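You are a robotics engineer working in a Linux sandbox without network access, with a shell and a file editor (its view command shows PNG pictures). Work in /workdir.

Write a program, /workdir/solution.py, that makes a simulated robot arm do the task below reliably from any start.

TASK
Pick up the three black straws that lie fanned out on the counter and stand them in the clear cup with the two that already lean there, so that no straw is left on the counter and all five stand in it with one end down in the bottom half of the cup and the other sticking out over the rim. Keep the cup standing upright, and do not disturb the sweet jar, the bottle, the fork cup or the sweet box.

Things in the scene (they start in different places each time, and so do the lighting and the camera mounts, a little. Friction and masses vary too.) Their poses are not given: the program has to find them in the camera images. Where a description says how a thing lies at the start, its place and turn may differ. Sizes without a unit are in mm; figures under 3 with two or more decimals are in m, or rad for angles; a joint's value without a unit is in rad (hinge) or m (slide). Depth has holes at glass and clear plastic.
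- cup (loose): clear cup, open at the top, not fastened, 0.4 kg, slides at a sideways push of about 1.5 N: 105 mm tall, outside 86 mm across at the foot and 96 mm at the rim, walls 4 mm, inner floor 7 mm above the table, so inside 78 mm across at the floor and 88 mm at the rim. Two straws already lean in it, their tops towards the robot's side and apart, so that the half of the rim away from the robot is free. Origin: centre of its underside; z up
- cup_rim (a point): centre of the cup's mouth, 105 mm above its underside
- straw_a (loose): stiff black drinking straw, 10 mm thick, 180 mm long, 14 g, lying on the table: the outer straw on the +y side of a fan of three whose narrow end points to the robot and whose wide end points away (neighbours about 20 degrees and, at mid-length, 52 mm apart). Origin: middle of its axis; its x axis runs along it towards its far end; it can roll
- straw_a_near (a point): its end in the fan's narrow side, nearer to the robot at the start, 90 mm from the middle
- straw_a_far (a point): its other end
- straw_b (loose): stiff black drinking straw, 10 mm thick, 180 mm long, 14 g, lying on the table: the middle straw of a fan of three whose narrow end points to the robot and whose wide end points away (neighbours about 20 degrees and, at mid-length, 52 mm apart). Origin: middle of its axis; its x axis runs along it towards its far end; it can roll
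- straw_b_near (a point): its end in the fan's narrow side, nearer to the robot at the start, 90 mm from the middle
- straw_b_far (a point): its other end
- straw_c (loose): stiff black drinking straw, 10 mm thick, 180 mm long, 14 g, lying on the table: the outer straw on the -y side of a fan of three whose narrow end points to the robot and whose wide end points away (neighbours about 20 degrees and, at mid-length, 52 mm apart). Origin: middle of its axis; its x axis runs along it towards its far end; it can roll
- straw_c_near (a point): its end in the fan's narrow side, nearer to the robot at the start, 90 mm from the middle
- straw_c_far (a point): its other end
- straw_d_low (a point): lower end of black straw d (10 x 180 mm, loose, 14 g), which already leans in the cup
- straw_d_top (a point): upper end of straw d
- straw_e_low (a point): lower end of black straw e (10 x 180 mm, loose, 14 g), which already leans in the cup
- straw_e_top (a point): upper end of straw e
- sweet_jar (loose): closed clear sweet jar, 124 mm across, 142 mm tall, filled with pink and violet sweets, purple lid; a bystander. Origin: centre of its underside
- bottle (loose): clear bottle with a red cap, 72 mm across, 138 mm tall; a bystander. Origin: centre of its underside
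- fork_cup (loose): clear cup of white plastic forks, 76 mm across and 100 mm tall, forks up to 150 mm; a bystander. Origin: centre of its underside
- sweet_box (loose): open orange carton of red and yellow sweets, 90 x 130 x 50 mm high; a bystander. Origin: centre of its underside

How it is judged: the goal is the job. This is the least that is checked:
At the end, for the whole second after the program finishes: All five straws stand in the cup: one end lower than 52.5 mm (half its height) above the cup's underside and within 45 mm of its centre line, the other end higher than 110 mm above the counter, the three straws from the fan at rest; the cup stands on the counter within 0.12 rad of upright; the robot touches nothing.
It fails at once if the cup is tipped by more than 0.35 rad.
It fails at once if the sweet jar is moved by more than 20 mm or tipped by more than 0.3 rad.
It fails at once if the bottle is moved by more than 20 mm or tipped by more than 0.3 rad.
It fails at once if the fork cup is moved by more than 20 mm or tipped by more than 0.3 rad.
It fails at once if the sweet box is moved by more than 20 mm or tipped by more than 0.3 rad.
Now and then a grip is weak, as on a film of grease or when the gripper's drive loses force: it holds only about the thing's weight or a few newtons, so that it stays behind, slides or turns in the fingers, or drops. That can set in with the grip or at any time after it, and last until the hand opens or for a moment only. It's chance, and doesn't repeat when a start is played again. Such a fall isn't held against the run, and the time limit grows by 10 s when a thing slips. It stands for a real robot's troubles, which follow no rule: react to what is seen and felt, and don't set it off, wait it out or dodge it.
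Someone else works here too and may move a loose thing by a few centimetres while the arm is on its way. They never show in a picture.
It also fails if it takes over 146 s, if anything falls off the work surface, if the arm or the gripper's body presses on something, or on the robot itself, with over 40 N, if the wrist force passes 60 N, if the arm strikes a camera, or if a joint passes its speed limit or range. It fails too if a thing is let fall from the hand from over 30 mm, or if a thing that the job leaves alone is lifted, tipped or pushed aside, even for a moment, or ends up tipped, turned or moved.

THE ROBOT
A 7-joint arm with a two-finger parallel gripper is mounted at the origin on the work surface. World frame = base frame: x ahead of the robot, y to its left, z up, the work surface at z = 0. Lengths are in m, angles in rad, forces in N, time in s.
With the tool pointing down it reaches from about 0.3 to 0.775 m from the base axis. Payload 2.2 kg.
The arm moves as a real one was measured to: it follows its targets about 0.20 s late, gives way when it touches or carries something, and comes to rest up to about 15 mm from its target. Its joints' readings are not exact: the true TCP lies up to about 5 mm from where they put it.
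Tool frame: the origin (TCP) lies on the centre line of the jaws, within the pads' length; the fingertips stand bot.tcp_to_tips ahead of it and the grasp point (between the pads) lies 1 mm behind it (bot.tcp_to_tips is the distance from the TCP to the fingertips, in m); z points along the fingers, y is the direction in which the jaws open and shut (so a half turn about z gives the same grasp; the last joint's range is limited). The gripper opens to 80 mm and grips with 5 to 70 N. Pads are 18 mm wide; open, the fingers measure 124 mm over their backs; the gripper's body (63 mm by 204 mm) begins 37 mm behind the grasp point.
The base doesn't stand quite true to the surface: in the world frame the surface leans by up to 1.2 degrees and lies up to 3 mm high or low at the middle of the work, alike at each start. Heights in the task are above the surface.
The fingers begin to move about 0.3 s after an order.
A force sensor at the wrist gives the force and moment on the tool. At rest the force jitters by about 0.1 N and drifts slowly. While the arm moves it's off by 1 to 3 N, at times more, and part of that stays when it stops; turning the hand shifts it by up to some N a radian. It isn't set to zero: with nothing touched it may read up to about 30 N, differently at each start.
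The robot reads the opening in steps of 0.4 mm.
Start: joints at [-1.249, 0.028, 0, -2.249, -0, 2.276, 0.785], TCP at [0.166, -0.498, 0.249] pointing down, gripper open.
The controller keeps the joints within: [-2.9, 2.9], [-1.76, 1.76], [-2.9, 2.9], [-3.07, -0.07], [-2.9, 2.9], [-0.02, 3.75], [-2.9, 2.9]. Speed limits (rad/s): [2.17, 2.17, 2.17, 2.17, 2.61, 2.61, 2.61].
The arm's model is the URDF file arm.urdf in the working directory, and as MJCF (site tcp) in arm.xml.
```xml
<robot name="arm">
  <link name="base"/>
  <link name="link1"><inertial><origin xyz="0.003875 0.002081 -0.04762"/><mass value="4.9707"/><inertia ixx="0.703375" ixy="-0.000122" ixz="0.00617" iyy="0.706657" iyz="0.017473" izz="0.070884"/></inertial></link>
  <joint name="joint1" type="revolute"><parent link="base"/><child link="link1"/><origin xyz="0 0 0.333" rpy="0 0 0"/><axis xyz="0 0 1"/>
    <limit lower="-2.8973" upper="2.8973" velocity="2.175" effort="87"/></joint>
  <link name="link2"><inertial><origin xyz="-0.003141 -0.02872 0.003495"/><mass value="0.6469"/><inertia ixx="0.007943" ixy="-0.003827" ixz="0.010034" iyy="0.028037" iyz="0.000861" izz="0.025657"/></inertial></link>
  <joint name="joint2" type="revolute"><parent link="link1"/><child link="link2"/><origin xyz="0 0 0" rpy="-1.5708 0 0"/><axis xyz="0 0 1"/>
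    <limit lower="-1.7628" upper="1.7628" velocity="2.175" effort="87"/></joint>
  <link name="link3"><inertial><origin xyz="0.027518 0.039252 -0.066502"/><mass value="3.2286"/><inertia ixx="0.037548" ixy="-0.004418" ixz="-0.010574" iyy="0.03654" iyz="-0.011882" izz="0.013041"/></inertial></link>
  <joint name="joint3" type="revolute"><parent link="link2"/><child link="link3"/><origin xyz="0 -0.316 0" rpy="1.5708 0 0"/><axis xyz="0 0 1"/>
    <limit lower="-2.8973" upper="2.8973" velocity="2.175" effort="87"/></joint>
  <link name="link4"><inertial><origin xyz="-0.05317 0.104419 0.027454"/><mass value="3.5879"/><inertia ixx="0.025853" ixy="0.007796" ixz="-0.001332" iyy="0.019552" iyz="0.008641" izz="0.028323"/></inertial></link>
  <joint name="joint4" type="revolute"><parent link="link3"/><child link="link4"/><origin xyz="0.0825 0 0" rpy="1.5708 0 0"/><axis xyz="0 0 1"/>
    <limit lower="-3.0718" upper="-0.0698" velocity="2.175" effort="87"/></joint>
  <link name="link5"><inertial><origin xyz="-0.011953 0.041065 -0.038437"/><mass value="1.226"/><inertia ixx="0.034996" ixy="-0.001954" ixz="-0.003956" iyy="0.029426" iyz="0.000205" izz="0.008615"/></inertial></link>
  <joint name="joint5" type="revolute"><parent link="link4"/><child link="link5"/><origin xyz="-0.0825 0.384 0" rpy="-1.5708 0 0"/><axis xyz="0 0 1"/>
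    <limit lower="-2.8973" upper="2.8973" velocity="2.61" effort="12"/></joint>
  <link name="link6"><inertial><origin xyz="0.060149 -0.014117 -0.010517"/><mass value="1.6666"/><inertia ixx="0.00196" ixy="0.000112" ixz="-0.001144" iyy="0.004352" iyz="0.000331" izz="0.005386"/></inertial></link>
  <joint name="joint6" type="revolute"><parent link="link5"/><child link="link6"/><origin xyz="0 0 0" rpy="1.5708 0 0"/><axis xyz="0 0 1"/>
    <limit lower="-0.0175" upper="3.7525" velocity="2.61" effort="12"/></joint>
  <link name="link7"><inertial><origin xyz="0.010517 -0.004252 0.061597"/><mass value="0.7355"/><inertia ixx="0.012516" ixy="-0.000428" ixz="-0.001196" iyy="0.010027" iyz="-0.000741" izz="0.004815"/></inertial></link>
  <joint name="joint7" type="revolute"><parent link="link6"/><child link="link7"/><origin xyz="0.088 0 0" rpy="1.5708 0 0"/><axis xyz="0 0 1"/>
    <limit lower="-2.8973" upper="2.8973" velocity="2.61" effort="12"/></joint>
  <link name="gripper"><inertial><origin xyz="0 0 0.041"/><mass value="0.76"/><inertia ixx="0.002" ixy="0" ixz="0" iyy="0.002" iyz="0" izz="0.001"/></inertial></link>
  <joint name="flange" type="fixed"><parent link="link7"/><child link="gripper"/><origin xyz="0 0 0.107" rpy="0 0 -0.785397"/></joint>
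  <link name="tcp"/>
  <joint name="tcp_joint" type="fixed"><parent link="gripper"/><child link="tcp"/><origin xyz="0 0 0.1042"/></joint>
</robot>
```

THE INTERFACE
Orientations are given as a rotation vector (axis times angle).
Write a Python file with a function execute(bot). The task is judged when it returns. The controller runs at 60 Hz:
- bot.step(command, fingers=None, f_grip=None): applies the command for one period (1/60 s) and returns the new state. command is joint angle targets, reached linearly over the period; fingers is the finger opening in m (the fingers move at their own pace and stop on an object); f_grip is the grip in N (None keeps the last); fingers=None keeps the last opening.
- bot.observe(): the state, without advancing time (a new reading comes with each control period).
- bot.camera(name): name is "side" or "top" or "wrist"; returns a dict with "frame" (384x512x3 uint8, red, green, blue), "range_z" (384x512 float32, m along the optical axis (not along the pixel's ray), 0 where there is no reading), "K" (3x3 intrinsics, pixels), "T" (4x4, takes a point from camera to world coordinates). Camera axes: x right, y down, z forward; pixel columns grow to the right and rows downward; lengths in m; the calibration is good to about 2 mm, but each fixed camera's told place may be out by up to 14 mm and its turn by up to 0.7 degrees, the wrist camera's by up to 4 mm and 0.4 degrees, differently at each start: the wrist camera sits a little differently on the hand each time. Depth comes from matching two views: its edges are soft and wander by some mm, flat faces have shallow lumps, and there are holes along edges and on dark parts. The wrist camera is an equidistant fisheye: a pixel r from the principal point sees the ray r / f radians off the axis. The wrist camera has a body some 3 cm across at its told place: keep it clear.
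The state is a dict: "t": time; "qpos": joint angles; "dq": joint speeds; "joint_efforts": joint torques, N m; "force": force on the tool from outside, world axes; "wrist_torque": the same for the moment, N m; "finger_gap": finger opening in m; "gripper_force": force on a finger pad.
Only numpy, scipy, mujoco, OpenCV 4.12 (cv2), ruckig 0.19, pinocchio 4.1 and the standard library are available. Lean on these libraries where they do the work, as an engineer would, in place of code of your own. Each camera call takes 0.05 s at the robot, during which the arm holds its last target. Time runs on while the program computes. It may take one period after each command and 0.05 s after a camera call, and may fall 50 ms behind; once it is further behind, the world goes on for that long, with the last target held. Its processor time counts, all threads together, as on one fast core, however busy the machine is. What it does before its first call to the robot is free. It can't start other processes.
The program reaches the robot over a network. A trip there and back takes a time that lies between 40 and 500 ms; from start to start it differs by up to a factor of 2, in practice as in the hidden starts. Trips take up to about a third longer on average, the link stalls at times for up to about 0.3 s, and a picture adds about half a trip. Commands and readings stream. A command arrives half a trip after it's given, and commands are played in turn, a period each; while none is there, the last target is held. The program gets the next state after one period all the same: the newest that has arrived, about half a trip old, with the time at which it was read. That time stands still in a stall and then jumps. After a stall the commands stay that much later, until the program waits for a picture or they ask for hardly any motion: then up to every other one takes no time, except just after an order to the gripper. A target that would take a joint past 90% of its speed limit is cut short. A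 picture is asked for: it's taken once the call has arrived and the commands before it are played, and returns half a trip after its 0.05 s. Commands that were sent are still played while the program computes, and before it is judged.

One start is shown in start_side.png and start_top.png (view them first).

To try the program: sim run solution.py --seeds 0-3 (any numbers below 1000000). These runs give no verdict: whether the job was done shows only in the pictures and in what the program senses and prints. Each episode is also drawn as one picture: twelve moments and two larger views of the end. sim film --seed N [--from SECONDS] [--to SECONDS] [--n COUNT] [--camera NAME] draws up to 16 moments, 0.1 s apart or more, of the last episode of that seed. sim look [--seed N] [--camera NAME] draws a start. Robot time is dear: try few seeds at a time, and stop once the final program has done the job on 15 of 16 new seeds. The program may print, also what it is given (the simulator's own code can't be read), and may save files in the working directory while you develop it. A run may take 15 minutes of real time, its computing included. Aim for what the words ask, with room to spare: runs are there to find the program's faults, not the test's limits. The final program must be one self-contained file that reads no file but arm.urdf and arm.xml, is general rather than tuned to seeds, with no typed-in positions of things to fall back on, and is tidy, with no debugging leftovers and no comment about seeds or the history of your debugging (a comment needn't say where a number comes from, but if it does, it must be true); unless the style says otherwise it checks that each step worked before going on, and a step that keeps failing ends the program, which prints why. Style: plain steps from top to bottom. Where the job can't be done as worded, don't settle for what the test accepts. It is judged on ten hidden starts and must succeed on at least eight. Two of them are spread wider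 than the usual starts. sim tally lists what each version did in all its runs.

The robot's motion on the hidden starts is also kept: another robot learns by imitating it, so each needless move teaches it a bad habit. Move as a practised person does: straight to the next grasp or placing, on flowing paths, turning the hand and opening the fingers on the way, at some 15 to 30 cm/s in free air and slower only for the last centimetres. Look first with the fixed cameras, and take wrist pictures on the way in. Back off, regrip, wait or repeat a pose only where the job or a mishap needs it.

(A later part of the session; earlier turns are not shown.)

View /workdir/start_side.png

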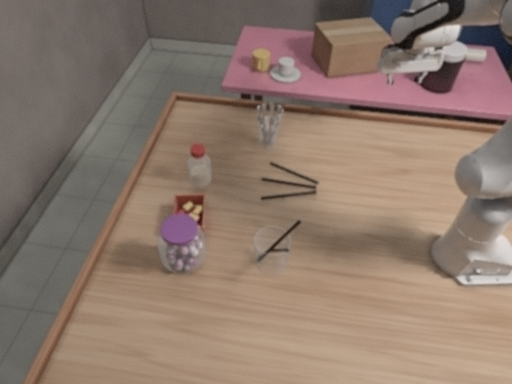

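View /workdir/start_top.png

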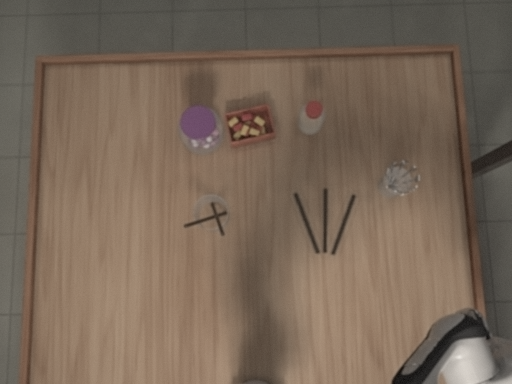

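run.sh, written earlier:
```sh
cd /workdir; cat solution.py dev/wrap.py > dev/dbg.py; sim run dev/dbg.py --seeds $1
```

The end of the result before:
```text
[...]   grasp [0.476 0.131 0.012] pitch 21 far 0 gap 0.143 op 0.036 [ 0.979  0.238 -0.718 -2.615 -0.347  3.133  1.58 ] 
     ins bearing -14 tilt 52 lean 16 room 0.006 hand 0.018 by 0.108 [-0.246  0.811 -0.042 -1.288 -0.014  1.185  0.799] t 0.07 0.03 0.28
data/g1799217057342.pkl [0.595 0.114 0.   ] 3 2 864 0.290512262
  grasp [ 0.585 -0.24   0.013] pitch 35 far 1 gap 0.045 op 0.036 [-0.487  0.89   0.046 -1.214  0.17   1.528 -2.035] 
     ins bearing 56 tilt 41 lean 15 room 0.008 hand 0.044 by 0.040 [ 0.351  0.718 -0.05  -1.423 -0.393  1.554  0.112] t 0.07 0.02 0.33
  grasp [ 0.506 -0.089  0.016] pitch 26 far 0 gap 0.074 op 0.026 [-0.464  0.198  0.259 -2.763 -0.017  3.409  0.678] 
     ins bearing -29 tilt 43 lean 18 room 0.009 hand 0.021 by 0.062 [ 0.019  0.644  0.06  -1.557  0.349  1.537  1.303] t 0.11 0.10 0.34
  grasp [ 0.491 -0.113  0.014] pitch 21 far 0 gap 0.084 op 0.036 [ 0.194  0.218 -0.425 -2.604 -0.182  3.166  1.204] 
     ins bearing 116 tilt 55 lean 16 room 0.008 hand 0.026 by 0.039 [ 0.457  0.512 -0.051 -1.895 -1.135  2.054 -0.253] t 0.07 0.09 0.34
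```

```bash
cd /workdir; sed -i 's/abs(q\[2\]) < 1.1/abs(q[2]) < 0.75/' solution.py; sh dev/run.sh 2-5
```

```text
seed 2: ran (51.28 s, 1.32 s of it while the program computed)
  peaks (forces smoothed over 0.04 s; joint_speed as a share of its limit): {'wrist_N': 5.55, 'joint_speed': 0.65}
  printed:
      5.0 approach pitch 35 far 1 pos [0.539 0.083 0.007] op 0.036 loose 3 off [-0.009 -0.001 -0.003] dq [ 0.  0.  1. -0. 14. -5. -4.]
      7.7 pinch err [-0.2  0.6 -0.1] gap 0.0093 f 15 held [ 55. 164.]
     10.9 look_int cup [ 0.424 -0.3   -0.007] n 2 held [ 55. 161.]
            recheck [-1.  2. -1.]
     14.6 insert bearing 87 tilt 41 lean 15 tip [0.007 0.025 0.011] tiperr [1.1 0.8 0. ] room 0.011 hand 0.026 q [-0.4  0.2 -0.1 -2.3 -1.2  2.5 -0.3]
     19.2 approach pitch 22 far 1 pos [0.599 0.22  0.007] op 0.036 loose 2 off [-0.009 -0.001 -0.003] dq [  0.   1.   1.  -1.  12.  -9. -10.]
     21.8 pinch err [0.1 1.4 0.4] gap 0.0093 f 15 held [ 68. 164.]
     26.4 look_int cup [ 0.422 -0.301 -0.007] n 3 held [ 68. 163.]
            recheck [-1. -0. -1.]
     30.3 insert bearing -116 tilt 47 lean 23 tip [-0.02   0.004  0.01 ] tiperr [-1.8 -1.9 -1.1] room 0.005 hand 0.013 q [-0.8  0.3 -0.  -2.1  0.9  2.   1.6]
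     35.2 approach pitch 14 far 1 pos [0.579 0.145 0.006] op 0.036 loose 1 off [-0.009 -0.001 -0.003] dq [  0.  -0.   2.  -1.  12.  -9. -11.]
     37.8 pinch err [0.8 1.9 0.1] gap 0.0097 f 16 held [ 76. 164.]
     41.4 look_int cup [ 0.424 -0.298 -0.007] n 4 held [ 76. 165.]
            recheck [ 3. -9. -3.]
     45.5 insert bearing 90 tilt 55 lean 21 tip [0.024 0.02  0.01 ] tiperr [ 0.5  0.4 -0.5] room 0.005 hand 0.011 q [-0.4  0.3 -0.1 -2.3 -1.6  2.3  0.1]
     48.5 count_st cup [ 0.424 -0.299 -0.008] len [0.18  0.18  0.18  0.181 0.18 ]
    Finished: no straw is seen on the counter, and 5 are seen standing in the cup.
    data/r18885186.pkl
seed 3: ran (67.14 s, 1.91 s of it while the program computed)
  peaks (forces smoothed over 0.04 s; joint_speed as a share of its limit): {'wrist_N': 16.91, 'joint_speed': 0.65}
  printed:
      4.7 approach pitch 35 far 1 pos [ 0.57  -0.214  0.005] op 0.036 loose 3 off [ 0.     0.007 -0.008] dq [ 0.  0.  1. -0.  8. -4. -9.]
      7.5 pinch err [ 2.6 -1.  -0.5] gap 0.0093 f 16 held [ 55. 164.]
     11.0 look_int cup [ 0.468  0.238 -0.002] n 2 held [ 55. 166.]
            recheck [-3.  1. -0.]
     14.7 insert bearing 135 tilt 40 lean 15 tip [-0.004  0.025  0.012] tiperr [1.1 0.6 0.6] room 0.009 hand 0.019 q [ 0.6  0.2  0.  -2.3 -1.1  2.3 -0.2]
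     19.4 approach pitch 29 far 0 pos [ 0.42  -0.288  0.004] op 0.036 loose 2 off [ 0.     0.007 -0.008] dq [  0.  -1.   0.  -0.  12. -10. -10.]
     23.0 pinch MISHAP the fingers did not close round the straw
    Mishap: the fingers did not close round the straw.
     24.7 approach pitch 29 far 0 pos [ 0.419 -0.291  0.004] op 0.036 loose 2 off [ 0.     0.007 -0.008] dq [  0.  -1.   0.  -0.  12. -10. -10.]
     28.2 pinch MISHAP the fingers did not close round the straw
    Mishap: the fingers did not close round the straw.
     30.0 approach pitch 22 far 0 pos [ 0.42  -0.29   0.004] op 0.026 loose 2 off [ 0.     0.007 -0.008] dq [  0.  -1.   0.  -1.  12. -10. -10.]
     32.6 pinch err [ 1.5  0.9 -0.3] gap 0.0093 f 15 held [ 68. 164.]
     36.2 look_int cup [ 0.468  0.238 -0.001] n 3 held [ 68. 164.]
            recheck [-1. -2. -1.]
     40.3 insert bearing -85 tilt 53 lean 18 tip [-0.023  0.004  0.01 ] tiperr [ 0.9 -0.8 -0.4] room 0.008 hand 0.015 q [ 0.3  0.3  0.  -2.3  1.3  2.2  1.8]
     44.8 approach pitch 29 far 0 pos [ 0.441 -0.26   0.004] op 0.036 loose 1 off [ 0.     0.007 -0.008] dq [  0.  -0.  -0.  -2.  12.  -8. -10.]
     47.5 pinch err [ 3.9  0.1 -0.2] gap 0.0093 f 15 held [ 61. 164.]
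     51.1 look_int cup [ 0.468  0.237 -0.002] n 4 held [ 61. 160.]
            recheck [ 1.  1. -1.]
     54.9 insert MISHAP the straw is not inside the cup
    Trying the cup again: the straw is not inside the cup.
     57.8 look_int cup [ 0.468  0.237 -0.002] n 4 held [ 49. 161.]
            recheck [-0.  0. -1.]
     61.6 insert bearing 0 tilt 48 lean 0 tip [ 0.008 -0.029  0.013] tiperr [2.2 0.7 1.8] room 0.001 hand 0.018 q [ 0.3  0.6  0.  -1.6  0.2  1.4  1. ]
     64.5 count_st cup [ 0.468  0.237 -0.002] len [0.18  0.181 0.18  0.18  0.18 ]
    Finished: no straw is seen on the counter, and 5 are seen standing in the cup.
    data/r18922623.pkl
seed 4: ran (50.21 s, 1.38 s of it while the program computed)
  peaks (forces smoothed over 0.04 s; joint_speed as a share of its limit): {'wrist_N': 2.47, 'joint_speed': 0.65}
  printed:
      5.4 approach pitch 35 far 1 pos [0.562 0.215 0.008] op 0.036 loose 3 off [ 0.005 -0.004 -0.005] dq [ 0.  0.  1. -1. 11. -7. -5.]
      8.1 pinch err [ 2.2 -1.1 -0.1] gap 0.0093 f 15 held [ 55. 164.]
     11.2 look_int cup [ 0.538 -0.115 -0.005] n 2 held [ 56. 166.]
            recheck [-2.  0. -0.]
     14.8 insert bearing 118 tilt 38 lean 18 tip [0.001 0.025 0.012] tiperr [0.7 0.8 0.7] room 0.011 hand 0.017 q [-0.   0.3 -0.2 -2.3 -1.2  2.6 -0.4]
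     18.6 approach pitch 35 far 1 pos [0.545 0.284 0.01 ] op 0.036 loose 2 off [ 0.005 -0.004 -0.005] dq [  0.  -0.   1.  -0.  12. -10.  -5.]
     21.2 pinch err [ 1.3  1.4 -0.2] gap 0.0093 f 15 held [ 55. 164.]
     25.6 look_int cup [ 0.538 -0.115 -0.005] n 3 held [ 56. 166.]
            recheck [-1. -1. -1.]
     29.3 insert bearing -45 tilt 40 lean 16 tip [0.026 0.011 0.014] tiperr [ 1.7 -0.7  3.1] room 0.009 hand 0.023 q [-0.3  0.5  0.  -1.7  0.3  1.6  1.2]
     33.8 approach pitch 35 far 1 pos [0.503 0.354 0.01 ] op 0.036 loose 1 off [ 0.005 -0.004 -0.005] dq [  0.  -0.   1.  -1.  12. -10.  -6.]
     36.4 pinch err [ 3.1 -0.9 -0.1] gap 0.0093 f 15 held [ 55. 164.]
     41.3 look_int cup [ 0.538 -0.115 -0.005] n 4 held [ 55. 166.]
            recheck [-2. -1. -1.]
     44.9 insert bearing -75 tilt 43 lean 16 tip [-0.019 -0.033  0.016] tiperr [  4.7 -20.9   5.3] room -0.010 hand 0.014 q [-0.4  0.4  0.  -2.   0.6  1.8  1.4]
     47.5 count_st cup [ 0.536 -0.116 -0.005] len [0.18  0.18  0.18  0.181 0.18 ]
    Finished: no straw is seen on the counter, and 5 are seen standing in the cup.
    data/r18883703.pkl
seed 5: ran (57.44 s, 1.5 s of it while the program computed)
  peaks (forces smoothed over 0.04 s; joint_speed as a share of its limit): {'wrist_N': 8.29, 'joint_speed': 0.65}
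  printed:
      4.8 approach pitch 35 far 1 pos [ 0.589 -0.241  0.003] op 0.036 loose 3 off [ 0.001  0.001 -0.008] dq [ 0.  1.  1. -0. 12. -5. -6.]
      7.5 pinch err [ 0.8 -0.2  0.7] gap 0.0097 f 10 held [ 55. 164.]
     11.1 look_int cup [ 0.599  0.115 -0.005] n 2 held [ 50. 165.]
            recheck [-1.  1.  1.]
     15.0 insert bearing 116 tilt 35 lean 15 tip [-0.004  0.025  0.012] tiperr [1.3 1.5 0.9] room 0.010 hand 0.040 q [ 0.3  0.4 -0.  -1.9 -0.8  2.3 -0.4]
     18.9 approach pitch 23 far 0 pos [ 0.502 -0.088  0.005] op 0.036 loose 2 off [ 0.001  0.001 -0.008] dq [  0.  -1.   0.  -0.  13. -11. -12.]
     22.5 pinch MISHAP the fingers did not close round the straw
    Mishap: the fingers did not close round the straw.
     24.4 approach pitch 30 far 0 pos [ 0.505 -0.089  0.006] op 0.026 loose 2 off [ 0.001  0.001 -0.008] dq [  0.  -1.   0.  -0.  13. -11. -12.]
     27.0 pinch err [0.9 1.5 0.1] gap 0.0097 f 12 held [ 61. 164.]
     33.0 look_int cup [ 0.599  0.115 -0.003] n 3 held [ 61. 166.]
            recheck [-0. -1. -0.]
     37.0 insert bearing -85 tilt 43 lean 19 tip [-0.024 -0.002  0.01 ] tiperr [ 0.  -1.6 -0.5] room 0.007 hand 0.019 q [-0.   0.5  0.1 -1.9  0.9  2.2  1.9]
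     40.9 approach pitch 22 far 0 pos [ 0.495 -0.126  0.005] op 0.036 loose 1 off [ 0.001  0.001 -0.008] dq [  0.  -1.   1.  -1.  12. -11. -12.]
     43.7 pinch err [0.9 1.4 0.2] gap 0.0097 f 11 held [ 68. 164.]
     47.1 look_int cup [ 0.599  0.115 -0.004] n 4 held [ 68. 164.]
            recheck [ 3. -6. -0.]
     51.2 insert bearing -87 tilt 54 lean 16 tip [-0.023  0.004  0.01 ] tiperr [ 1.5 -1.1  0.2] room 0.006 hand 0.015 q [ 0.   0.5  0.  -1.9  1.1  2.   1.8]
     54.3 count_st cup [ 0.599  0.114 -0.004] len [0.18  0.18  0.18  0.181 0.18 ]
    Finished: no straw is seen on the counter, and 5 are seen standing in the cup.
    data/r18898816.pkl
seed 2 drawn, picture: /workdir/pics/film_17_2.png
seed 3 drawn, picture: /workdir/pics/film_17_3.png
seed 4 drawn, picture: /workdir/pics/film_17_4.png
seed 5 drawn, picture: /workdir/pics/film_17_5.png
4 run
```

```bash
cd /workdir; python dev/s.py data/r18922623.pkl 5 6 7 10 11 12 13 14 15; cp dev/d.png dev/e.png; cat > dev/f.py <<'E'
import sys; sys.path.insert(0,'.');sys.path.insert(0,'dev')
from v import *
from plot import *
ims=[]
for a in sys.argv[1:]:
  f,t0,t1=a.split(':');L=pickle.load(open('data/r%s.pkl'%f,'rb'));lg=[l for l in L['log'] if float(t0)<l[1]['t']<float(t1)];t=np.array([l[1]['t'] for l in lg]);G=lambda k:np.array([l[1][k] for l in lg])
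  P=np.array([forward(a)[0] for a in G('qpos')]);F=G('force');dq=G('dq');sp=np.array([np.linalg.norm(jacobian(a)[:3]@b) for a,b in zip(G('qpos'),dq)])
  ims+=[panel(t,[sp,P[:,2]],(0,.4),f+' speed z',H=140),panel(t,list((F-F[0]).T),(-12,12),'F',H=140),panel(t,[G('finger_gap')*1000,G('gripper_force')],(0,40),H=140)]
cv2.imwrite('dev/d.png',np.vstack(ims))
E
python dev/f.py 18922623:19:34 18922623:47:62 18883703:36:46 18898816:5:28
```

View /workdir/dev/e.png

View /workdir/dev/d.png

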